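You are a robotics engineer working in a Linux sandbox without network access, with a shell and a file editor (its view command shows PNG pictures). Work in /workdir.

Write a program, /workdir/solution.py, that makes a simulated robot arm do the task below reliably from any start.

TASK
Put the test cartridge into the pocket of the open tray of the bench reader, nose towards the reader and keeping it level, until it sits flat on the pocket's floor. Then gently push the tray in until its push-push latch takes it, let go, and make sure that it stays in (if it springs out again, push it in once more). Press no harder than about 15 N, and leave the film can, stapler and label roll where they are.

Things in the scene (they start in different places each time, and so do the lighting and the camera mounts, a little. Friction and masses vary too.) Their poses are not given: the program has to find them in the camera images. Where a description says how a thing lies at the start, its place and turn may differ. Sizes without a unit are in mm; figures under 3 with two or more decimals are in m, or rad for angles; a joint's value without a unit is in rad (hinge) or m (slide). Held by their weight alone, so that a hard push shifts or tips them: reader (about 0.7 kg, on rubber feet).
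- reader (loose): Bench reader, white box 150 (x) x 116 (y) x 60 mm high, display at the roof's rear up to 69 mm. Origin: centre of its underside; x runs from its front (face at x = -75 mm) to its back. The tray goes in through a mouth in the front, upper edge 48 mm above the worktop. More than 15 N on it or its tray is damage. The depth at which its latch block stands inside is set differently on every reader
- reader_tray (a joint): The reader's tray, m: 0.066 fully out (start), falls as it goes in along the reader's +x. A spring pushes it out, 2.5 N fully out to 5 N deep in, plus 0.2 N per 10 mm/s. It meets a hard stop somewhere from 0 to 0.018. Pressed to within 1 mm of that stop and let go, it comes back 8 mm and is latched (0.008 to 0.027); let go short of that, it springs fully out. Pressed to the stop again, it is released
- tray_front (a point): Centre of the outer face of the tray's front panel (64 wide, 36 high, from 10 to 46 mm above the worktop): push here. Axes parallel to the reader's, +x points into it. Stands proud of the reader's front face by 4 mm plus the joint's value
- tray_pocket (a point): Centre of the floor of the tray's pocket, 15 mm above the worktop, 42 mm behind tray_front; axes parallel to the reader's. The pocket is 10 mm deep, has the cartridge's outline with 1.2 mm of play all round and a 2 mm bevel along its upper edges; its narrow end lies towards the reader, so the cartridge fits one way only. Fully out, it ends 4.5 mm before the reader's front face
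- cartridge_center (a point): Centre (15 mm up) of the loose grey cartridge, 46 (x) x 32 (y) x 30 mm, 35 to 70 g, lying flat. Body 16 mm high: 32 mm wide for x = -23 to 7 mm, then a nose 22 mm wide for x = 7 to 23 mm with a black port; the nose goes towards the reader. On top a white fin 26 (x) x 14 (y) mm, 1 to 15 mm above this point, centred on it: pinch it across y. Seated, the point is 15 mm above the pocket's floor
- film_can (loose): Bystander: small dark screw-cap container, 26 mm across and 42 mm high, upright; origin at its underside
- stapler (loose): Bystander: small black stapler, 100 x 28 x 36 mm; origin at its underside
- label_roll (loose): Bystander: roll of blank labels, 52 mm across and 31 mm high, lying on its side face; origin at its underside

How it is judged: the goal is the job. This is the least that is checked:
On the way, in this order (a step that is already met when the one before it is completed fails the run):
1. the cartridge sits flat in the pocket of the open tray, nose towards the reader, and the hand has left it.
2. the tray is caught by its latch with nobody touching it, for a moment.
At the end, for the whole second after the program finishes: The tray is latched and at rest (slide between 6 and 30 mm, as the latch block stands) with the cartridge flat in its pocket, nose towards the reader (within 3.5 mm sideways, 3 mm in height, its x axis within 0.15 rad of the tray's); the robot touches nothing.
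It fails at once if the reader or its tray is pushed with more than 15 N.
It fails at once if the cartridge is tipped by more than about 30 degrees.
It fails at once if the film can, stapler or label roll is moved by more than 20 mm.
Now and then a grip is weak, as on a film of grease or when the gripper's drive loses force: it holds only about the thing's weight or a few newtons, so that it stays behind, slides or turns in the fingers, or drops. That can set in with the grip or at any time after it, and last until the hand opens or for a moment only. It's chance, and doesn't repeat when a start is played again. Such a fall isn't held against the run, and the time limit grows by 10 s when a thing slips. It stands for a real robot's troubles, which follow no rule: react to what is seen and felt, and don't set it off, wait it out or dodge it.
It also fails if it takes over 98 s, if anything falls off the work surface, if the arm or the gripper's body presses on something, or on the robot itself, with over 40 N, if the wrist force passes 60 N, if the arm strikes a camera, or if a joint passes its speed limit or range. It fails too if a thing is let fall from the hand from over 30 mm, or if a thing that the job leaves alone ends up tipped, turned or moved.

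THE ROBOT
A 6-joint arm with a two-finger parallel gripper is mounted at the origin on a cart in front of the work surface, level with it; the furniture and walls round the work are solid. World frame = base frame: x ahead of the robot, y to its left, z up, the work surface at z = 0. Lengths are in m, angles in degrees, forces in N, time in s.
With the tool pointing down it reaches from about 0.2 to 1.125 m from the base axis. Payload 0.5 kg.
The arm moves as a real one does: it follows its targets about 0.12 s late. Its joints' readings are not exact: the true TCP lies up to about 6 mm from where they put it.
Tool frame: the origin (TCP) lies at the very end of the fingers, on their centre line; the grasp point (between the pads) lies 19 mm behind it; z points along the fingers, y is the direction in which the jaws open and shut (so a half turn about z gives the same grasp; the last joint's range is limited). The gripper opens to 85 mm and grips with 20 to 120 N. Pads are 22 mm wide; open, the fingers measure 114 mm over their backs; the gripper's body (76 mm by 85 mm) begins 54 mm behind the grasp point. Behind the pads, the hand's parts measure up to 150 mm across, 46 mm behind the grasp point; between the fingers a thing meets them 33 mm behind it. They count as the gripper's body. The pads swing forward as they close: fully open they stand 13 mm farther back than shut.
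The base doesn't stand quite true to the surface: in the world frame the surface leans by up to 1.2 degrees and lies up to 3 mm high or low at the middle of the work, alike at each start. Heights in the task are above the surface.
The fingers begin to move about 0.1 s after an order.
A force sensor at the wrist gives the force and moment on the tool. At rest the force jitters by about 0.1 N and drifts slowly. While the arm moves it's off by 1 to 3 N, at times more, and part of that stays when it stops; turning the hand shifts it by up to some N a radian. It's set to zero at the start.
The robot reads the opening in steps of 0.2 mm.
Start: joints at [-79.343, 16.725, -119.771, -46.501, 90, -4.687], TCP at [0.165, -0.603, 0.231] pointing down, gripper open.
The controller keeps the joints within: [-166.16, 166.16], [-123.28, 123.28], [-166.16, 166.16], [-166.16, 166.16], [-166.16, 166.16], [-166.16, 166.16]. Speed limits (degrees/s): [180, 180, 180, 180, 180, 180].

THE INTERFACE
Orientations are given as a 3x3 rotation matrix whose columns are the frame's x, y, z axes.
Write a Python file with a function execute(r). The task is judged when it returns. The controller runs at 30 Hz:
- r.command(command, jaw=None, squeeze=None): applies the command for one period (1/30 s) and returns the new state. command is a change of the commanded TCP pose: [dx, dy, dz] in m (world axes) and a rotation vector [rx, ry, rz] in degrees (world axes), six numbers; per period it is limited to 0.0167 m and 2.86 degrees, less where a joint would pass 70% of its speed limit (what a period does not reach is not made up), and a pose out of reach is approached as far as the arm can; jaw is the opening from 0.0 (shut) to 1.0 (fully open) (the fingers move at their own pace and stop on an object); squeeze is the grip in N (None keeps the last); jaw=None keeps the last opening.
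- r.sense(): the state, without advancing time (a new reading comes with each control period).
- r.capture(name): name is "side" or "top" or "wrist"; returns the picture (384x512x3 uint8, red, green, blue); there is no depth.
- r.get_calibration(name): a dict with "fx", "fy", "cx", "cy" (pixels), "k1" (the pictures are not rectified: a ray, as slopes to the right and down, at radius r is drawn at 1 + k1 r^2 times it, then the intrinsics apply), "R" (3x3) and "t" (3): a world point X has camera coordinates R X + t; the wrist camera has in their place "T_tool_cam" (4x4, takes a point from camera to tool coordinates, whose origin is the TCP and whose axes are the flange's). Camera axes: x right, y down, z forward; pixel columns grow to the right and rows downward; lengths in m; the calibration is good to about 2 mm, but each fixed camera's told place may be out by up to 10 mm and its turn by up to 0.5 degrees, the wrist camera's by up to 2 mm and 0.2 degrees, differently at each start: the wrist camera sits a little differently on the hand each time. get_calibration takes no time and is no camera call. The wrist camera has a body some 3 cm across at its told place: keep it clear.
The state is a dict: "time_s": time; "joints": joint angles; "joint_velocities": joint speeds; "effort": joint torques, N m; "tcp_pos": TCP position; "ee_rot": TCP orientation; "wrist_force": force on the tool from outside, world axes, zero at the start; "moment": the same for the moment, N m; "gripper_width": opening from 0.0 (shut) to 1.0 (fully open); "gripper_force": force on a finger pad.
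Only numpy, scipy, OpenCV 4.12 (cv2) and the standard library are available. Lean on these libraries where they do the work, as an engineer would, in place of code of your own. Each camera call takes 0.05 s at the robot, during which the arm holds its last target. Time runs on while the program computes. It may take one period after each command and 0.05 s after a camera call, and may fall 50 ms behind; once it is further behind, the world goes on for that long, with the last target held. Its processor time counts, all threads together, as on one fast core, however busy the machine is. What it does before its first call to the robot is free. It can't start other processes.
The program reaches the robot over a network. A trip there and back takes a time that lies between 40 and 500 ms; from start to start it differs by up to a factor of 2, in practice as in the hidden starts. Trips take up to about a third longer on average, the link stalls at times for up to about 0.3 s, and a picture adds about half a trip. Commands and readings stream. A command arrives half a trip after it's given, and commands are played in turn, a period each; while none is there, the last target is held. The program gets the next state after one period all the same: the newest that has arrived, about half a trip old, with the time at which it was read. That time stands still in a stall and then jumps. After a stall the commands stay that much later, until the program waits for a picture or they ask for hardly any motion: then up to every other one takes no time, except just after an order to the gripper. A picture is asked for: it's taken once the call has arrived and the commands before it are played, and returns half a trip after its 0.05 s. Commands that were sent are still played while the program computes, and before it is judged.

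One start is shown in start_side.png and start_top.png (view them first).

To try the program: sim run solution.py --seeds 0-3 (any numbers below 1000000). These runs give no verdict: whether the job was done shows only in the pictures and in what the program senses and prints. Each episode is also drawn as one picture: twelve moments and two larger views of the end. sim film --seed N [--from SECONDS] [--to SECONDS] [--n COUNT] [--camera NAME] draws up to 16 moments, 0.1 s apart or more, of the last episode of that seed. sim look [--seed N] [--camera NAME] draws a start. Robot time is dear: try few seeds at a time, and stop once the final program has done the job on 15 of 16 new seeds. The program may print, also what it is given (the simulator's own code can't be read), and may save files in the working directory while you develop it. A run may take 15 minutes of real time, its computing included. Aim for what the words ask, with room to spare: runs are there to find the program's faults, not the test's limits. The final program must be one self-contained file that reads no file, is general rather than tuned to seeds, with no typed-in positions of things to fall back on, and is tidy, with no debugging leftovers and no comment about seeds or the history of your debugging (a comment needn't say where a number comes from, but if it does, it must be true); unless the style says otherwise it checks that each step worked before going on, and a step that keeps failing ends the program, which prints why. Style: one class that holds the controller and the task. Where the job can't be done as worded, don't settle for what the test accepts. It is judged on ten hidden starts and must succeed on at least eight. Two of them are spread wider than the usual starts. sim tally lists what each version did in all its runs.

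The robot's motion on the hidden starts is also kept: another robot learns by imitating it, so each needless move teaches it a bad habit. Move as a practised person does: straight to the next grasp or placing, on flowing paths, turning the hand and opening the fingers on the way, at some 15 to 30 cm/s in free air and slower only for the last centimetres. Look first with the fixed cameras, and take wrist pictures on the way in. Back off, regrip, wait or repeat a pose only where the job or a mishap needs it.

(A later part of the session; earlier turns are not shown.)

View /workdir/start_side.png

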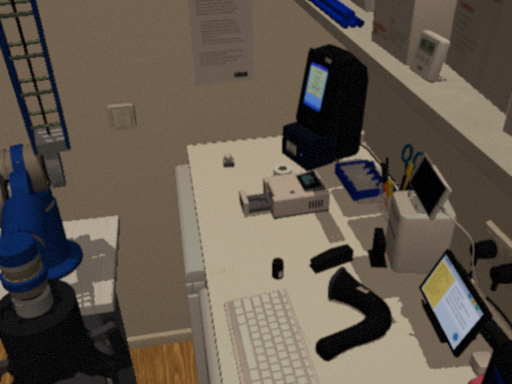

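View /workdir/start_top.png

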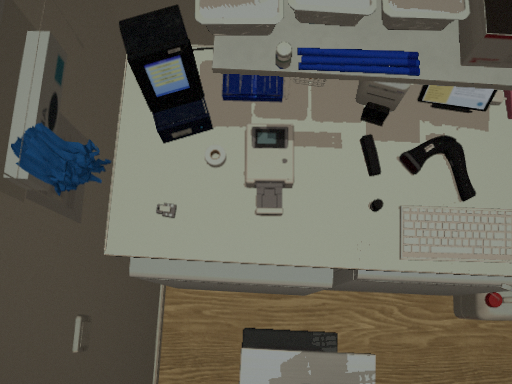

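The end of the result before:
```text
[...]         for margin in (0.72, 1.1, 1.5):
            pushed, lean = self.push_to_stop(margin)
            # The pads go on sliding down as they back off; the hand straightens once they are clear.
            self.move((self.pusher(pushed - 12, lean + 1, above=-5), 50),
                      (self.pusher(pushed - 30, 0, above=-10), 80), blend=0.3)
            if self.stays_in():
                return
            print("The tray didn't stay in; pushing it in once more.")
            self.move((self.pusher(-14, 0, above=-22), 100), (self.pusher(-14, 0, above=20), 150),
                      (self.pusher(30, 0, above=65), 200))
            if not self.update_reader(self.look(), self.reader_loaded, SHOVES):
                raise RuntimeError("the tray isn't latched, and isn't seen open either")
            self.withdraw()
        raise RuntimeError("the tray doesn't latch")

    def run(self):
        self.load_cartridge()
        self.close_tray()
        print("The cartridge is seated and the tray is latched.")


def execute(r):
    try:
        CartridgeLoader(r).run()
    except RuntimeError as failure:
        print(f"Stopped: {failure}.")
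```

```bash
cd /workdir; cat dev/head.py
```

```bash
cd /workdir; cat dev/task.py
```

```text
"""Loads the test cartridge into the bench reader's tray and latches the tray.

The top camera finds both things roughly; wrist pictures on the way in give their exact poses, by
fitting the edges of simple box models. The cartridge is set down and the tray pushed home by feel.
Lengths are in mm and angles in degrees. The hand frame is the tool frame with z up: its origin is
the TCP and the wrist camera sits on its +x side.
"""
from types import SimpleNamespace

import cv2
import numpy as np
from scipy.ndimage import convolve1d, map_coordinates
from scipy.spatial.transform import Rotation

cv2.setNumThreads(1)

WORKTOP_LEAN = (0.9, 0.2, 0.0)  # rotation vector: the worktop against the robot's base

# ---------------------------------------------------------------- poses (4x4, mm and degrees)


def pose(xyz=(0, 0, 0), rotvec=(0, 0, 0)):
    T = np.eye(4)
    T[:3, :3] = Rotation.from_rotvec(rotvec, degrees=True).as_matrix()
    T[:3, 3] = xyz
    return T


def apply(T, points):
    return np.asarray(points, float) @ T[:3, :3].T + T[:3, 3]


def turn_of(T):
    return Rotation.from_matrix(T[:3, :3]).as_rotvec(degrees=True)


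def yaw_of(T):
    return np.degrees(np.arctan2(T[1, 0], T[0, 0]))


def wrap(angle):
    return (angle + 180) % 360 - 180


def unit(v):
    return v / (np.linalg.norm(v, axis=-1, keepdims=True) + 1e-12)


inv = np.linalg.inv

# ---------------------------------------------------------------- models of the things

WHITE, GREY, BLACK, TEAL = 1.0, 0.45, 0.12, 0.42
WALL_CONTRAST = 0.3  # log of how much brighter level faces are than walls


def make_model(step, boxes, discs, creases=(), ground=WHITE):
    """Samples, every `step` mm, the edges of a thing made of boxes (x range, y range, z range, shade,
    edge radius), discs lying on them (centre, radius, shade) and creases, where a level face turns
    into a darker wall (start, end, the wall's normal, box)."""
    rows = []  # point, direction, the two faces' normals, rounding, part, length, is a crease
    axes = np.eye(3)

    def add_line(start, end, n1, n2, rounding, part, crease):
        start, span = np.array(start, float), np.subtract(end, start)
        length = np.linalg.norm(span)
        count = max(1, round(length / step))
        for share in (np.arange(count) + 0.5) / count:
            rows.append([*start + share * span, *unit(span), *n1, *n2, rounding, part, length / count, crease])

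    for part, (*ranges, _, rounding) in enumerate(boxes):
        core = np.array(ranges, float) + [rounding, -rounding]
        for along, i, j in np.ndindex(3, 2, 2):
            a, b = (along + 1) % 3, (along + 2) % 3
            ends = axes[a] * core[a, i] + axes[b] * core[b, j] + np.outer(core[along], axes[along])
            add_line(*ends, axes[a] * (2 * i - 1), axes[b] * (2 * j - 1), rounding, part, False)
    for part, (centre, radius, _) in enumerate(discs, len(boxes)):
        count = max(8, round(2 * np.pi * radius / step))
        for angle in np.arange(count) * 2 * np.pi / count:
            out = np.array([np.cos(angle), np.sin(angle), 0])
            rows.append([*centre + radius * out, *np.cross(axes[2], out), *out, *out, 0, part,
                         2 * np.pi * radius / count, False])
    for start, end, wall, part in creases:
        add_line(start, end, wall, axes[2], 0, part, True)
    rows = np.array(rows)
    bounds = np.array([box[:3] for box in boxes], float)
    return SimpleNamespace(
        low=bounds[..., 0], high=bounds[..., 1], discs=discs,
        shade=np.array([box[3] for box in boxes] + [disc[2] for disc in discs] + [ground]),
        point=rows[:, :3], along=rows[:, 3:6], n1=rows[:, 6:9], n2=rows[:, 9:12], rounding=rows[:, 12:13],
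        part=rows[:, 13].astype(int), length=rows[:, 14], crease=rows[:, 15] > 0)


def cartridge_model(step, on_tray=False):
    """Origin: the centre of the underside. On the tray, which is as grey, its outline doesn't show."""
    boxes = [((-23, 7), (-16, 16), (0, 16), GREY, 1.5),
             ((3, 23), (-11, 11), (0, 16), GREY, 1.5),
             ((-13, 13), (-7, 7), (15.5, 30), WHITE, 1.0)]
    discs = [((17.8, 0, 16), 3.1, BLACK)]
    discs += [((x, y, 16), radius, WHITE) for x, radius in ((-4.1, 2.5), (-14.1, 3.5)) for y in (-11.5, 11.5)]
    return make_model(step, boxes, discs, ground=GREY if on_tray else WHITE)


def reader_model(step, empty=True):
    """Origin: on the worktop below the pocket's centre when the tray is fully out."""
    boxes = [((-28.2, 50), (-31.15, 31.15), (12, 25), GREY, 0),  # tray
             ((-42, -28.2), (-32, 32), (10, 46), WHITE, 1.5),  # its front panel
             ((35.5, 178), (-58, 58), (51.3, 57.4), WHITE, 2),  # roof
             ((28, 178), (-58, -35), (2, 57), WHITE, 4),  # cheeks
             ((28, 178), (35, 58), (2, 57), WHITE, 4),
             ((114.8, 165), (-43, 43), (57.4, 61), GREY, 0),  # display: housing, glass, screen
             ((117, 162), (-36, 36), (61, 63), BLACK, 0),
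             ((126, 152.5), (-14.5, 30.5), (63, 63.2), TEAL, 0)]
    creases = [((-28.3, -29, 45.5), (-28.3, 29, 45.5), (1, 0, 0), 1)]
    if empty:  # the pocket's walls, below their bevel
        creases.append(((-24.2, -16, 23), (-24.2, 16, 23), (1, 0, 0), 0))
        for side in (-1, 1):
            creases.append(((-23, 17.2 * side, 23), (7, 17.2 * side, 23), (0, -side, 0), 0))
            creases.append(((10, 12.2 * side, 23), (23, 12.2 * side, 23), (0, -side, 0), 0))
    return make_model(step, boxes, [((83.3, -35.2, 57.4), 5.6, GREY)], creases)


def part_hit(model, eye, points):
    """The part of the model that each ray from the eye through a point meets first (-1: none)."""
    rays = points - eye + 1e-9
    a, b = (model.low - eye) / rays[:, None], (model.high - eye) / rays[:, None]
    near, far = np.minimum(a, b).max(2), np.maximum(a, b).min(2)
    near[near > far] = np.inf
    part, depth = near.argmin(1), near.min(1)
    part[np.isinf(depth)] = -1
    hit = eye + rays * np.minimum(depth, 9)[:, None]
    for index, (centre, radius, _) in enumerate(model.discs, len(model.low)):
        on_disc = (np.abs(hit[:, 2] - centre[2]) < 0.01) & (np.linalg.norm(hit - centre, axis=1) < radius)
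        part[on_disc] = index
    return part


# ---------------------------------------------------------------- pictures


def make_view(picture, calibration, camera_pose):
    grey = cv2.cvtColor(picture.astype(np.float32), cv2.COLOR_RGB2GRAY)
    return SimpleNamespace(
        grey=grey, pose=camera_pose, from_world=inv(camera_pose), k1=calibration["k1"],
        focal=np.array([calibration["fx"], calibration["fy"]]),
        centre=np.array([calibration["cx"], calibration["cy"]]),
        hidden=np.zeros(grey.shape, np.uint8))


def project(view, T, points):
    seen = apply(view.from_world @ T, points)
    slope = seen[..., :2] / seen[..., 2:]
    r2 = np.minimum((slope ** 2).sum(-1, keepdims=True), 1.0)
    return slope * (1 + view.k1 * r2) * view.focal + view.centre


def back_project(view, pixel, z):
    """The world point at height z that is drawn at the pixel."""
    drawn = ((np.asarray(pixel, float) - view.centre) / view.focal).reshape(1, 1, 2)
    slope = cv2.undistortPoints(drawn, np.eye(3), np.array([view.k1, 0, 0, 0])).ravel()
    ray = view.pose[:3, :3] @ [*slope, 1]
    return view.pose[:3, 3] + ray * (z - view.pose[2, 3]) / ray[2]


def hide(view, T, box):
    """Leaves the part of the picture that a box at pose T covers out of all fits."""
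    corners = np.stack(np.meshgrid(*box), -1).reshape(-1, 3)
    cv2.fillConvexPoly(view.hidden, cv2.convexHull(project(view, T, corners).astype(np.int32)), 1)


def visible_edges(view, model, T):
    """Edge samples of the model at pose T that should show: their points, pixels, normals in the
    picture (towards the bright side) and strengths."""
    eye = apply(inv(T), view.pose[:3, 3])
    out = unit(np.cross(model.along, model.point - eye))
    out *= np.sign((out * (model.n1 + model.n2)).sum(1, keepdims=True))
    outline = ((out * model.n1).sum(1) > 0) & ((out * model.n2).sum(1) > 0)
    wall_shows = (unit(eye - model.point) * model.n1).sum(1) > 0.15
    keep = np.flatnonzero(np.where(model.crease, wall_shows, outline))
    crease, rounding = model.crease[keep], model.rounding[keep]
    out = np.where(crease[:, None], -model.n1[keep], out[keep])
    point = model.point[keep] + rounding * out
    inner = part_hit(model, eye, point - 0.5 * out)
    outer = part_hit(model, eye, point + (0.5 + 0.42 * rounding) * out)
    contrast = np.where(crease, WALL_CONTRAST, np.log(model.shade[outer] / model.shade[inner]))
    pixel = project(view, T, point)
    tangent = project(view, T, point + model.along[keep]) - pixel
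    normal = unit(tangent[:, ::-1] * [1, -1])
    normal *= np.sign((normal * (project(view, T, point + out) - pixel)).sum(1) * contrast)[:, None]
    height, width = view.grey.shape
    good = (inner == model.part[keep]) & (np.abs(contrast) > 0.2)
    good &= (pixel > 3).all(1) & (pixel < [width - 4, height - 4]).all(1)
    good[good] = view.hidden[tuple(pixel[good].round().astype(int).T[::-1])] == 0
    strength = np.abs(contrast) * model.length[keep] * np.linalg.norm(tangent, axis=1)
    return point[good], pixel[good], normal[good], strength[good], keep[good]


def soften(gradient):
    return gradient / (np.linalg.norm(gradient, axis=2, keepdims=True) + 0.06)


def search(view, model, guesses, reach, shrink=1, peaks=1):
    """Slides the edge pattern of each guessed pose over the picture, up to reach mm.
    Returns (score, pose) pairs, the best first, up to `peaks` of them for a guess."""
    small = cv2.resize(view.grey, None, fx=1 / shrink, fy=1 / shrink, interpolation=cv2.INTER_AREA)
    small = cv2.GaussianBlur(np.log(small + 8), (0, 0), 0.6)
    field = soften(np.dstack(np.gradient(small)[::-1]))
    found = []
    for T in guesses:
        _, pixel, normal, strength, _ = visible_edges(view, model, T)
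        if len(pixel) < 10:
            continue
        pixel = (pixel + 0.5) / shrink - 0.5
        corner = np.floor(pixel.min(0)).astype(int) - 2
        size = np.ceil(pixel.max(0)).astype(int) + 3 - corner
        pattern = np.zeros((size[1], size[0], 2), np.float32)
        cell, share = np.divmod(pixel - corner, 1)
        for side in np.ndindex(2, 2):
            weight = np.abs(1 - share - side).prod(1) * strength / shrink
            np.add.at(pattern, tuple((cell.astype(int) + side).T[::-1]), normal * weight[:, None])
        pattern = soften(cv2.GaussianBlur(pattern, (0, 0), 0.8))
        per_mm = view.focal[0] / np.linalg.norm(T[:3, 3] - view.pose[:3, 3]) / shrink
        slide = int(reach * per_mm) + 1
        low, high = np.maximum(corner - slide, 0), corner + size + slide
        window = field[low[1]:high[1], low[0]:high[0]]
        if window.shape[0] < size[1] or window.shape[1] < size[0]:
            continue
        scores = cv2.matchTemplate(window, pattern, cv2.TM_CCORR_NORMED)
        anchor = apply(T, (0, 0, 20))
        for _ in range(peaks):
            _, score, _, at = cv2.minMaxLoc(scores)
            cv2.circle(scores, at, round(20 * per_mm), 0, -1)
            moved = project(view, np.eye(4), anchor) + (low + at - corner) * shrink
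            found.append((score, pose(back_project(view, moved, anchor[2]) - anchor) @ T))
    return sorted(found, key=lambda pair: -pair[0]) or [(0.0, guesses[0])]


def measure(view, pixel, normal, span):
    """How far along each normal the picture's nearest strong dark-to-bright step lies, in pixels."""
    steps = np.arange(-span - 1, span + 1.01, 0.5)
    line = pixel[:, None] + steps[:, None] * normal[:, None]
    tangent = normal[:, None, ::-1] * [1, -1]
    profile = sum(map_coordinates(view.grey, (line + k * tangent).T[::-1], order=1, mode="nearest").T
                  for k in (-1, 0, 1)) / 3
    rise = profile[:, 2:] - profile[:, :-2]
    relative = rise / (profile[:, 1:-1] + 8)
    peak = (rise[:, 1:-1] >= rise[:, :-2]) & (rise[:, 1:-1] > rise[:, 2:])
    merit = peak * np.minimum(relative[:, 1:-1], 0.3) * np.exp(-0.5 * (steps[2:-2] / span) ** 2)
    rows, best = np.arange(len(pixel)), merit.argmax(1) + 1
    before, at, after = (rise[rows, best + k] for k in (-1, 0, 1))
    offset = steps[best + 1] + 0.25 * (after - before) / np.maximum(2 * at - before - after, 1e-6)
    valid = merit.max(1) > 0.05
    return np.where(valid, offset, 0), valid


def fit(view, model, start, sigma, prior=None, spans=(5, 4, 3, 2, 2)):
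    """Fits the model's edges to the picture. sigma says how far the pose may lie from the prior, in the
    prior's axes (3 x mm, 3 x degrees). Returns the pose and the share of edges found in their place."""
    prior = start if prior is None else prior
    delta = inv(prior) @ start
    x, sigma = np.r_[delta[:3, 3], turn_of(delta)], np.asarray(sigma, float)

    def at(x):
        return prior @ pose(x[:3], x[3:])

    for span in spans:
        point, pixel, normal, _, _ = visible_edges(view, model, at(x))
        if len(point) < 10:
            return start, 0.0
        offset, valid = measure(view, pixel, normal, span)
        jacobian = np.stack([((project(view, at(x + 0.01 * e), point) - pixel) * normal).sum(1) / 0.01
                             for e in np.eye(6)], 1)
        step = np.zeros(6)
        for _ in range(5):
            error = offset - jacobian @ step
            weight = valid / (1 + (error / (0.25 * span)) ** 2) ** 1.5 / 0.6 ** 2
            step = np.linalg.solve(jacobian.T @ (weight[:, None] * jacobian) + np.diag(sigma ** -2.0),
                                   jacobian.T @ (weight * offset) - x / sigma ** 2)
        x = x + step
    return at(x), float(np.mean(valid & (np.abs(offset - jacobian @ step) < 0.8)))


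def turned(T, angles):
    return [T @ pose(rotvec=(0, 0, angle)) for angle in angles]


def tilt_of(T):
    return np.degrees(np.arccos(min(T[2, 2], 1.0)))


def levelled(T):
    """The pose laid flat on the worktop's slope."""
    return pose(T[:3, 3], WORKTOP_LEAN) @ pose(rotvec=(0, 0, yaw_of(T)))
```

```text
# ---------------------------------------------------------------- the task

RATE = 30
JAW_RANGE = 85.0
TOOL_TO_HAND = pose(rotvec=(180, 0, 0))
SHOULDER_OFFSET = 51.0  # the arm's plane passes the base axis at this distance
WRIST_LIMIT = 163.0  # of the last joint, with a margin
NEAREST_REACH = 330.0  # of the hand to the base axis, on long moves
TURN_SPEED = 80.0

PAD_WIDTH, FIN_WIDTH = 22.0, 14.0
JAWS_CLEAR, SQUEEZE = 30.0, 40.0
GRIP = pose((0, 0, 19.5))  # the hand in the cartridge's frame
OVER_BYSTANDERS, OVER_READER = 56.0, 76.0  # carrying heights of the cartridge's underside
POCKET_FLOOR, POCKET_RIM = 15.0, 25.0
TRAY_FRONT, TRAY_TRAVEL = -42.0, 66.0
SPRING = (2.5, 5.0)  # N with the tray out and in
STOP_RANGE = 18.0  # the tray's hard stop lies within this last part of its travel
PANEL_TOP = 46.0
PUSH_LEAN = 12.5  # of the hand towards the reader, at most
SHOVES = (0, 25, 50, 75)  # how far the reader may have slid back in a push that failed


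class CartridgeLoader:
    """The arm's controller and the task. A step that keeps failing raises RuntimeError."""

    def __init__(self, robot):
        self.robot = robot
        self.cartridge_far, self.reader_far = cartridge_model(3), reader_model(5)
        self.cartridge_near, self.reader_near = cartridge_model(1.2), reader_model(2)
        self.cartridge_on_tray = cartridge_model(1.2, on_tray=True)
        self.reader_loaded = reader_model(2, empty=False)
        self.state = robot.sense()
        self.stale = 0  # periods since the last fresh reading
        self.picture_times = []  # how long the wrist pictures took
        self.target = np.zeros(6)  # commanded hand pose: x, y, z, yaw (not wrapped), pitch, roll
        self.home = self.hand()
        self.opening, self.squeeze = JAW_RANGE, SQUEEZE
        self.reader = None  # the reader's pose
        self.last_known = None  # where the cartridge was last seen or felt

    # ------------------------------------------------------------ sensing

    def hand(self):
        T = pose(self.state["tcp_pos"] * 1000)
        T[:3, :3] = self.state["ee_rot"]
        return T @ TOOL_TO_HAND

    def width(self):
        return self.state["gripper_width"] * JAW_RANGE

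    def holding(self):
        if abs(self.width() - FIN_WIDTH) > 3.5:
            return False
        self.last_known = self.hand() @ inv(GRIP)
        return True

    def gripping_firmly(self):
        return self.holding() and self.state["gripper_force"] > SQUEEZE / 2

    def force(self):
        """The force on the hand, in the reader's axes."""
        return self.state["wrist_force"] @ self.reader[:3, :3]

    def look_from_top(self):
        picture, calibration = self.robot.capture("top"), self.robot.get_calibration("top")
        self.state = self.robot.sense()
        from_world = pose(calibration["t"] * 1000)
        from_world[:3, :3] = calibration["R"]
        return make_view(picture, calibration, inv(from_world))

    def look(self, settle=0.23):
        """A wrist picture, with the fingers masked."""
        self.hold(settle)
        asked = self.state["time_s"]
        picture, calibration = self.robot.capture("wrist"), self.robot.get_calibration("wrist")
        self.state = self.robot.sense()
        self.picture_times.append(self.state["time_s"] - asked)
        mount = np.array(calibration["T_tool_cam"])
        mount[:3, 3] *= 1000
        hand, half = self.hand(), self.width() / 2
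        view = make_view(picture, calibration, hand @ TOOL_TO_HAND @ mount)
        for side in (-1, 1):
            hide(view, hand, ((-13, 13), (side * (half - 2), side * (half + 10)), (-2, 45)))
            hide(view, hand, ((-14, 14), (side * (half + 4), side * (half + 18)), (15, 45)))
        hide(view, hand, ((-20, 20), (-75, 75), (45, 70)))
        return view

    # ------------------------------------------------------------ motion

    @staticmethod
    def orientation(target):
        return Rotation.from_euler("ZYX", target[3:], degrees=True)

    def commanded(self):
        return pose(self.target[:3], self.orientation(self.target).as_rotvec(degrees=True))

    def anchor(self, trust=1.0):
        """The commanded pose isn't reported: corrects it by the reading of the resting, unloaded arm.
        A small difference may be mere stiction, and counts by `trust`."""
        self.state = self.robot.sense()
        hand, joints = self.hand(), self.state["joints"]
        yaw, pitch, roll = Rotation.from_matrix(hand[:3, :3]).as_euler("ZYX", degrees=True)
        about = joints[0] - joints[5]
        error = np.array([*hand[:3, 3], about + wrap(yaw - about), pitch, roll]) - self.target
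        self.target = self.target + error * (trust if np.abs(error).max() < 2.5 else 1)

    def target_for(self, T):
        """The target for the hand pose T, with a yaw that the last joint reaches. In the few degrees
        that it doesn't, the nearest yaw will do: the closing jaws square the cartridge up."""
        x, y, z = T[:3, 3]
        yaw, pitch, roll = Rotation.from_matrix(T[:3, :3]).as_euler("ZYX", degrees=True)
        base = np.degrees(np.arctan2(y, x) - np.arcsin(SHOULDER_OFFSET / np.hypot(x, y)))
        twist = self.target[3] + wrap(yaw - self.target[3]) - base
        if abs(twist) > WRIST_LIMIT + 22 or abs(wrap(yaw - self.target[3])) > 45:
            twist = wrap(twist)
        return np.array([x, y, z, base + np.clip(twist, -WRIST_LIMIT, WRIST_LIMIT), pitch, roll])

    def step(self, target):
        turn = self.orientation(target) * self.orientation(self.target).inv()
        before = self.state["time_s"]
        self.state = self.robot.command(
            np.r_[(target[:3] - self.target[:3]) / 1000, turn.as_rotvec(degrees=True)],
            jaw=self.opening / JAW_RANGE, squeeze=self.squeeze)
        self.stale = self.stale + 1 if self.state["time_s"] == before else 0
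        self.target = np.array(target)

    def hold(self, seconds):
        for _ in range(round(seconds * RATE)):
            self.step(self.target)

    def linked(self):
        """False while the link stalls: nothing is felt then, so moves by feel must wait."""
        return self.stale < 2

    def delay(self):
        """About how long it takes from an order to feeling its effect."""
        return max(np.median(self.picture_times), 0.25)

    def move(self, *legs, blend=0.5, while_=lambda: True, run_on=False):
        """Flows through the legs, each a hand pose and a speed, rounding the corners over `blend` seconds.
        With run_on it doesn't brake at the end. Stops early and returns False if while_() fails."""
        path = [self.target]
        for T, speed in legs:
            goal = self.target_for(T)
            change = goal - path[-1]
            seconds = max(np.linalg.norm(change[:3]) / speed, np.linalg.norm(change[3:]) / TURN_SPEED)
            path += list(np.linspace(path[-1], goal, int(seconds * RATE) + 2)[1:])
        half = round(blend * RATE / 2)
        window = np.hanning(2 * half + 3)[1:-1]
        path = np.pad(path, ((half, 0), (0, 0)), mode="edge")
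        path = np.vstack([path, path[-1] + run_on * np.outer(np.arange(1, half + 1), path[-1] - path[-2])])
        path = convolve1d(path, window / window.sum(), axis=0, mode="nearest")
        for target in path[:-half] if run_on else path:
            velocity = target - self.target
            self.step(target)
            if not while_():
                for share in np.linspace(1, 0, 7)[1:]:
                    self.step(self.target + share * velocity)
                return False
        return True

    def set_jaws(self, opening):
        """Waits until the fingers are there or have come to rest on something."""
        self.opening = opening
        first, widths = self.width(), []
        for _ in range(2 * RATE):
            self.step(self.target)
            if not self.stale:
                widths.append(self.width())
            stopped = len(widths) > 3 and abs(widths[-1] - first) > 2 and np.ptp(widths[-3:]) < 0.3
            if stopped or abs(self.width() - opening) < 3:
                return

    def raised(self, height):
        """The commanded pose, lifted to at least this height above the worktop."""
        T = self.commanded()
        T[2, 3] += max(height - (inv(self.reader) @ T)[2, 3], 0)
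        return T

    def round_the_base(self, T, speed):
        """The legs to T: straight, or bent outwards where the elbow would have to fold too far."""
        line = np.linspace(self.target, self.target_for(T), 21)
        radius = np.hypot(line[:, 0], line[:, 1])
        if radius.min() > NEAREST_REACH or radius.argmin() in (0, 20):
            return [(T, speed)]
        x, y, z, yaw, _, _ = line[radius.argmin()]
        scale = NEAREST_REACH / radius.min()
        return [(pose((x * scale, y * scale, z), (0, 0, yaw)), speed), (T, speed)]

    # ------------------------------------------------------------ finding things

    def find_reader_from_top(self, view):
        middle = pose(back_project(view, view.centre, 0))
        _, T = search(view, self.reader_far, turned(middle, range(-56, 57, 8)), 450, shrink=2)[0]
        score, T = search(view, self.reader_far, turned(T, range(-6, 7, 3)), 15)[0]
        if score < 0.45:
            return None
        return levelled(fit(view, self.reader_far, T, (10, 10, 0.1, 0.1, 0.1, 5), spans=(2, 2))[0])

    def find_cartridge_from_top(self, view):
        middle = pose(back_project(view, view.centre, 0))
        places = []
        for _, T in search(view, self.cartridge_far, turned(middle, range(0, 360, 20)), 480, peaks=3):
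            if all(np.linalg.norm(T[:3, 3] - other[:3, 3]) > 30 for other in places):
                places.append(T)
        guesses = [T for place in places[:3] for T in turned(place, (-20, -10, 0, 10, 20, 170, 180, 190))]
        score, T = search(view, self.cartridge_far, guesses, 10)[0]
        return T if score > 0.6 else None

    def find_cartridge(self, view, rough):
        """The cartridge lying flat on the worktop near the rough pose, or None."""
        _, T = search(view, self.cartridge_far, turned(rough, (-14, -7, 0, 7, 14, 180)), 40, shrink=2)[0]
        T, quality = fit(view, self.cartridge_near, levelled(T), (20, 20, 10, 0.7, 0.7, 10))
        print('DBG cart', round(quality, 2), T[:3, 3], round(yaw_of(T), 1), (inv(rough) @ T)[:3, 3])
        return levelled(T) if quality > 0.65 else None

    def find_fallen(self, view, rough):
        """The cartridge anywhere in view, on the worktop, the tray or the reader's roof, or None."""
        best, best_quality = None, 0.6
        for model, height in ((self.cartridge_near, 0), (self.cartridge_on_tray, 20), (self.cartridge_near, 60)):
            level = pose((*rough[:2, 3], self.reader[2, 3] + height))
            _, T = search(view, model, turned(level, range(0, 360, 15)), 150, shrink=2)[0]
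            leaning = [T @ pose(rotvec=(a, b, c)) for a in (-15, 0, 15) for b in (-15, 0, 15) for c in (-5, 5)]
            for _, T in search(view, model, leaning, 8)[:3]:
                T, quality = fit(view, model, T, (10, 10, 10, 10, 10, 10), spans=(5, 5, 4, 3, 2, 2))
                print('DBG fallen', height, round(quality, 2), (inv(self.reader) @ T)[:3, 3], round(yaw_of(T), 1), round(tilt_of(T), 1))
                if quality > best_quality:
                    best, best_quality = T, quality
            if best_quality > 0.8:
                break
        return levelled(best) if best is not None and tilt_of(best) < 4 else best

    def find_held(self, view):
        """The cartridge between the fingers, where it may have slid or turned, or None."""
        nominal = self.hand() @ inv(GRIP)
        for pitches, drops, slack in (([0], [0], 3), (range(-24, 25, 8), (0, 4, 8), 8)):
            guesses = [self.hand() @ pose((0, 0, -drop), (0, pitch, 0)) @ inv(GRIP)
                       for pitch in pitches for drop in drops]
            _, T = search(view, self.cartridge_near, guesses, 10)[0]
            T, quality = fit(view, self.cartridge_near, T, (5, 3, slack, 0.5, slack, 1), prior=nominal)
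            print('DBG held', round(quality, 2), (inv(nominal) @ T)[:3, 3], turn_of(inv(nominal) @ T))
            if quality > (0.8 if len(guesses) == 1 else 0.55):
                return T
        return None

    def update_reader(self, view, model, shoved=(0,)):
        """Refines the reader's pose from a wrist picture of its open tray, allowing for its having been
        shoved back by about these distances. Returns whether the open tray was seen."""
        places = [T for x in shoved for T in turned(levelled(self.reader) @ pose((x, 0, 0)), (-2, 0, 2))]
        _, rough = search(view, self.reader_far, places, 35, shrink=2)[0]
        guesses = [levelled(rough) @ pose((x, 0, z)) for x in range(-15, 16, 5) for z in (-4, 0, 4)]
        best, best_quality = None, 0.62
        for _, T in search(view, model, guesses, 2, shrink=2)[:8]:
            T, quality = fit(view, model, levelled(T), (20, 20, 10, 0.4, 0.4, 10), spans=(4, 3, 2, 2))
            print('DBG reader', round(quality, 2), T[:3, 3], round(yaw_of(T), 2), T[:2, 2] * 57.3, (inv(self.reader) @ T)[:3, 3])
            if quality > best_quality:
                best, best_quality = T, quality
            if best_quality > 0.72:
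                break
        if best is not None:
            self.reader = best
        return best is not None

    def is_seated(self, cartridge):
        T = inv(self.reader @ pose((0, 0, POCKET_FLOOR))) @ cartridge
        print('DBG seated', T[:3, 3], turn_of(T))
        return np.abs(T[:3, 3]).max() < 4 and np.linalg.norm(turn_of(T)) < 7

    def sees_seated(self, view):
        _, T = search(view, self.cartridge_on_tray, [self.reader @ pose((0, 0, POCKET_FLOOR))], 8)[0]
        T, quality = fit(view, self.cartridge_on_tray, T, (5, 5, 5, 3, 3, 5))
        print('DBG seatq', round(quality, 2))
        return quality > 0.5 and self.is_seated(T)

    # ------------------------------------------------------------ the cartridge

    def survey(self):
        """The rough poses of the reader and the cartridge, from the top camera."""
        for _ in range(3):
            view = self.look_from_top()
            reader, cartridge = self.find_reader_from_top(view), self.find_cartridge_from_top(view)
            if reader is not None and cartridge is not None:
                return reader, cartridge
        raise RuntimeError("the top camera doesn't show the reader and an upright cartridge")

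    def approach(self):
        """Finds both things and brings the hand over the cartridge. Returns its exact pose or None."""
        self.reader, rough = self.survey()
        self.last_known = rough
        self.anchor()
        self.opening = JAWS_CLEAR
        over = rough @ pose((-25, 0, 90))
        self.move(*self.round_the_base(over, 280))
        view = self.look()
        cartridge = self.find_cartridge(view, rough)
        if cartridge is None:
            cartridge = self.find_fallen(view, rough)
        else:  # the top camera is out by about as much at the reader
            offset = self.reader[:3, 3] - rough[:3, 3]
            self.reader[:3, 3] = apply(pose(cartridge[:3, 3], WORKTOP_LEAN), offset)
        self.anchor()
        return cartridge

    def find_again(self):
        """Looks for the cartridge below where it left the fingers, and else starts over from afar."""
        rough = levelled(self.last_known)
        rough[2, 3] = self.reader[2, 3]
        self.opening = JAWS_CLEAR
        self.move((self.raised(85), 200), (rough @ pose((-20, 0, 100)), 220))
        view = self.look()
        if np.linalg.norm(rough[:2, 3] - self.reader[:2, 3]) < 50:
            self.update_reader(view, self.reader_loaded)
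        cartridge = self.find_fallen(view, rough)
        self.anchor(trust=0.4)
        if cartridge is None:
            self.move(*self.round_the_base(self.home, 280))
            cartridge = self.approach()
        return cartridge

    def pick_up(self, cartridge):
        """Takes hold of the fin. Returns whether the grip is firm."""
        if tilt_of(cartridge) > 35:
            raise RuntimeError("the cartridge has tipped over")
        self.last_known = cartridge
        above = cartridge @ pose((0, 0, 28)) @ GRIP
        legs = [(above, 160), (cartridge @ GRIP, 80)]
        if np.linalg.norm(above[:2, 3] - self.target[:2]) > 60 or abs(self.target_for(above)[3] - self.target[3]) > 30:
            legs.insert(0, (cartridge @ pose((0, 0, 65)) @ GRIP, 220))
        self.move(*legs, blend=0.4)
        for _ in range(2):
            self.set_jaws(0.0)
            if self.gripping_firmly():
                return True
            print('DBG weak at grip', self.width(), self.state['gripper_force'])
            self.set_jaws(JAWS_CLEAR)
        return False

    def carry(self):
        """Carries the cartridge to just beside the tray. Returns whether it is still in the hand."""
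        start = (inv(self.reader) @ self.commanded())[:3, 3]
        beside = np.array([-20.0, np.copysign(66, start[1]), 0])
        x, y, _ = np.linspace(start, beside, 30).T
        passes_reader = np.hypot(np.maximum(28 - x, 0), np.maximum(np.abs(y) - 58, 0)).min() < 45
        beside[2] = max(OVER_READER if passes_reader else OVER_BYSTANDERS, start[2] - GRIP[2, 3] + 15) + GRIP[2, 3]
        return self.move((self.raised(beside[2]), 160), (levelled(self.reader) @ pose(beside), 240),
                         while_=self.holding)

    def measure_grip(self):
        """The hand's pose in the cartridge's frame, from one picture that also places the pocket."""
        for _ in range(3):
            view = self.look(settle=0.47)
            if not self.holding():
                return None
            held = self.find_held(view)
            if held is not None:
                hide(view, held, ((-25, 25), (-18, 18), (0, 30)))
                if self.update_reader(view, self.reader_near):
                    grip = inv(held) @ self.hand()
                    self.anchor(trust=0.4)
                    return grip
        raise RuntimeError("the wrist camera doesn't show the held cartridge and the open tray")

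    def lower(self, grip):
        """Lowers the cartridge until it touches. Returns the height above the pocket's floor at which
        it did, or None if it left the fingers."""
        def height_of(hand):
            return (inv(self.reader) @ hand @ inv(grip))[2, 3] - POCKET_FLOOR

        def over_pocket(height, pitch=0.0, short=0.0):
            return self.reader @ pose((-short, 0, height), (0, pitch, 0)) @ grip

        # Straightening the hand on the way down gets the elbow to reverse, and stick, well above the rim.
        if not self.move((over_pocket(53, 2.5, short=2.5), 150), (over_pocket(POCKET_RIM + 10, 0.4), 70),
                         (over_pocket(POCKET_RIM + 3), 25), blend=0.4, while_=self.holding, run_on=True):
            return None
        speeds, quiet = (0.8 / self.delay(), 1.8 / self.delay(), 1.8 / self.delay(), 25), [self.force()[2]]
        while (height := height_of(self.commanded())) > -3:
            sink = np.interp(height, (1.5, 2.5, 11, 13), speeds) / RATE * self.linked()
            self.step(self.target - [*sink * self.reader[:3, 2], 0, 0, 0])
            if not self.holding():
                return None
            zero, near_floor = np.median(quiet[-25:]), height_of(self.hand()) < 3.5
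            if self.force()[2] - zero < (1.2 if near_floor else 3.0):
                quiet.append(self.force()[2])
                continue
            if not near_floor:
                self.hold(self.delay())  # a brush with the bevel passes
                print('DBG brush', self.force()[2] - zero)
            if near_floor or self.force()[2] - zero > 2.0:
                break
        print('DBG touch', round(height_of(self.hand()), 2), round(height, 2), round(self.delay(), 2))
        return height_of(self.hand())

    def insert(self):
        """Sets the held cartridge into the pocket and lets go. Returns False if it was lost on the way."""
        for _ in range(3):
            grip = self.measure_grip() if self.carry() else None
            touched = None if grip is None else self.lower(grip)
            if touched is None:
                return False
            if touched < 6:
                self.set_jaws(JAWS_CLEAR)
                return True
            print("The cartridge caught on the pocket's rim; measuring again.")
        raise RuntimeError("the cartridge keeps catching on the pocket's rim")

    def withdraw(self):
        """Hops over the tray's panel to where the push begins."""
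        self.move((self.raised(68), 150), (self.pusher(-12, above=24), 200), blend=0.4)

    def load_cartridge(self):
        cartridge = self.approach()
        for _ in range(5):
            if cartridge is not None and self.pick_up(cartridge) and self.insert():
                self.withdraw()
                if self.sees_seated(self.look()):
                    return
            print("The cartridge is neither in the hand nor seen in the pocket; looking for it.")
            cartridge = self.find_again()
            if cartridge is not None and self.is_seated(cartridge):
                return self.withdraw()
        raise RuntimeError("the cartridge keeps slipping or missing the pocket")

    # ------------------------------------------------------------ the tray

    def pusher(self, pushed, lean=PUSH_LEAN, above=0.0):
        """The hand pose in which the side of the pads meets the panel's top edge, `pushed` mm into its travel.

        The tray's spring is stronger than the grip of the reader's feet, so the push must also hold the reader
        down: the pads lean over the edge and slide slowly down across it all the way."""
        edge = pose((TRAY_FRONT + pushed, 0, PANEL_TOP + above), (0, lean, 0))
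        return self.reader @ edge @ pose((-PAD_WIDTH / 2, 0, -7 - 0.25 * pushed))

    def pushed_and_lean(self, hand):
        T = inv(self.reader) @ hand
        tip, lean = apply(T, (PAD_WIDTH / 2, 0, 0)), turn_of(T)[1]
        return tip[0] + (PANEL_TOP - tip[2]) * np.tan(np.radians(lean)) - TRAY_FRONT, lean

    def push_to_stop(self, margin):
        """Pushes the tray in until the pads feel a step of `margin` N, or the wrist much more than the spring.
        The latch's pawl makes a smaller step just before the stop: from there on the push is slowest.
        Returns the push's last travel and lean."""
        zero = self.force()
        self.move((self.pusher(-7, above=2), 90), (self.pusher(-2), 35), blend=0.4, run_on=True)
        pushed, lean = self.pushed_and_lean(self.commanded())
        first_stop, overrun = TRAY_TRAVEL - STOP_RANGE, 1.4  # overrun: mm until a touch can stop the hand
        record, friction_angles = [], []
        while pushed < TRAY_TRAVEL + 7:
            speed = np.interp(first_stop - pushed, (3.5, 13), (overrun / self.delay(), 35))
            advance = speed / RATE * self.linked()
            pushed += advance
            if len(friction_angles) > 3:  # where friction is high less lean will do, and presses less
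                wanted = np.interp(np.median(friction_angles), (43, 50), (PUSH_LEAN, 2))
                lean -= np.clip(lean - wanted, 0, 0.13 * advance)
            self.step(self.target_for(self.pusher(pushed, lean)))

            felt, felt_lean = self.pushed_and_lean(self.hand())
            push, _, down = (self.force() - zero) * [-1, 1, 1]
            pads = 2 * self.state["gripper_force"]
            if pads < 0.5 and felt < 3:  # not yet touching: the travel counts from here at the earliest
                first_stop = TRAY_TRAVEL - STOP_RANGE + max(felt, -3)
            elif pads > 2 and felt > 5:
                friction_angles.append(np.degrees(np.arctan2(down, push)) - felt_lean)
            deep = felt > first_stop - 4.5
            level = np.median([force for at, force, _ in record if felt - 1.8 < at < felt - 0.5] or [pads])
            record.append((felt, pads, (pads - level) * deep))
            recent_step = max(step for at, _, step in record if at > felt - 2.7)
            overrun = np.interp(recent_step, (0.22, 0.36), (1.4, 0.35))
            spring = np.interp(felt, (0, TRAY_TRAVEL), SPRING)
            if (recent_step > margin and pads > spring) or push > spring + margin + (1.5 if deep else 3):
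                break
        print('DBG stop', round(felt, 1), round(pads, 2), round(push, 2), round(down, 2), round(lean, 1), round(np.median(friction_angles), 1), 'first', round(first_stop, 1))
        return pushed, lean

    def stays_in(self):
        """The fingers wait in the tray's way: unless it is latched it comes to press on them,
        or, if the reader has slid back, is seen open."""
        view = self.look(settle=0.5)
        return self.state["gripper_force"] < 0.4 and not self.update_reader(view, self.reader_loaded, SHOVES)

    def close_tray(self):
        self.opening, self.squeeze = 1.0, 20.0
        for margin in (0.72, 1.1, 1.5):
            pushed, lean = self.push_to_stop(margin)
            # The pads go on sliding down as they back off; the hand straightens once they are clear.
            self.move((self.pusher(pushed - 12, lean + 1, above=-5), 50),
                      (self.pusher(pushed - 30, 0, above=-10), 80), blend=0.3)
            if self.stays_in():
                return
            print("The tray didn't stay in; pushing it in once more.")
            self.move((self.pusher(-14, 0, above=-22), 100), (self.pusher(-14, 0, above=20), 150),
                      (self.pusher(30, 0, above=65), 200))
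            if not self.update_reader(self.look(), self.reader_loaded, SHOVES):
                raise RuntimeError("the tray isn't latched, and isn't seen open either")
            self.withdraw()
        raise RuntimeError("the tray doesn't latch")

    def run(self):
        self.load_cartridge()
        self.close_tray()
        print("The cartridge is seated and the tray is latched.")


def execute(r):
    try:
        CartridgeLoader(r).run()
    except RuntimeError as failure:
        print(f"Stopped: {failure}.")
```

```bash
cd /workdir/dev; cp head.py head_old.py; cp task.py task_old.py
python - <<'E'
h=open('head.py').read()
i=h.index('def turned(T, angles):')
tail=h[i:].rstrip()+'\n'
h=h[:i].rstrip()+'\n\n\n'
h=h.replace('def wrap(angle):', tail+'\n\ndef wrap(angle):')
h=h.replace('strength[good], keep[good]','strength[good]').replace('_, pixel, normal, strength, _ = visible','_, pixel, normal, strength = visible').replace('point, pixel, normal, _, _ = visible','point, pixel, normal, _ = visible')
h=h.replace("# rotation vector: the worktop against the robot's base","# rotation vector of the worktop in the base's frame, the same at every start")
open('head.py','w').write(h)
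t=open('task.py').read()
t=t.replace("                return self.withdraw()\n","                self.withdraw()\n                return\n")
t=t.replace("        speeds, quiet = (0.8 /","        # Slow enough that a touch, felt only after the link's delay, stays light; slowest at the floor.\n        speeds, quiet = (0.8 /")
open('task.py','w').write(t)
E
cat head.py task.py | grep -v "print('DBG" > ../solution.py; cd ..; python -m pyflakes solution.py; awk 'length>120' solution.py; sim run solution.py --seeds 200-203
```

```text
seed 200: ran (31.0 s, 0.65 s of it while the program computed)
  peaks (forces smoothed over 0.04 s; joint_speed as a share of its limit): {'wrist_N': 11.58, 'joint_speed': 0.42}
  printed:
    The cartridge is seated and the tray is latched.
seed 201: ran (32.05 s, 0.69 s of it while the program computed)
  peaks (forces smoothed over 0.04 s; joint_speed as a share of its limit): {'wrist_N': 11.73, 'joint_speed': 0.4}
  printed:
    The cartridge is seated and the tray is latched.
seed 202: ran (28.44 s, 0.67 s of it while the program computed)
  peaks (forces smoothed over 0.04 s; joint_speed as a share of its limit): {'wrist_N': 12.11, 'joint_speed': 0.51}
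  printed:
    The cartridge is seated and the tray is latched.
seed 203: ran (29.01 s, 0.67 s of it while the program computed)
  peaks (forces smoothed over 0.04 s; joint_speed as a share of its limit): {'wrist_N': 11.77, 'joint_speed': 0.49}
  printed:
    The cartridge is seated and the tray is latched.
seed 200 drawn, picture: /workdir/pics/film_41_200.png
seed 201 drawn, picture: /workdir/pics/film_41_201.png
seed 202 drawn, picture: /workdir/pics/film_41_202.png
seed 203 drawn, picture: /workdir/pics/film_41_203.png
4 run
```

View /workdir/pics/film_41_200.png

View /workdir/pics/film_41_201.png

View /workdir/pics/film_41_202.png

View /workdir/pics/film_41_203.png

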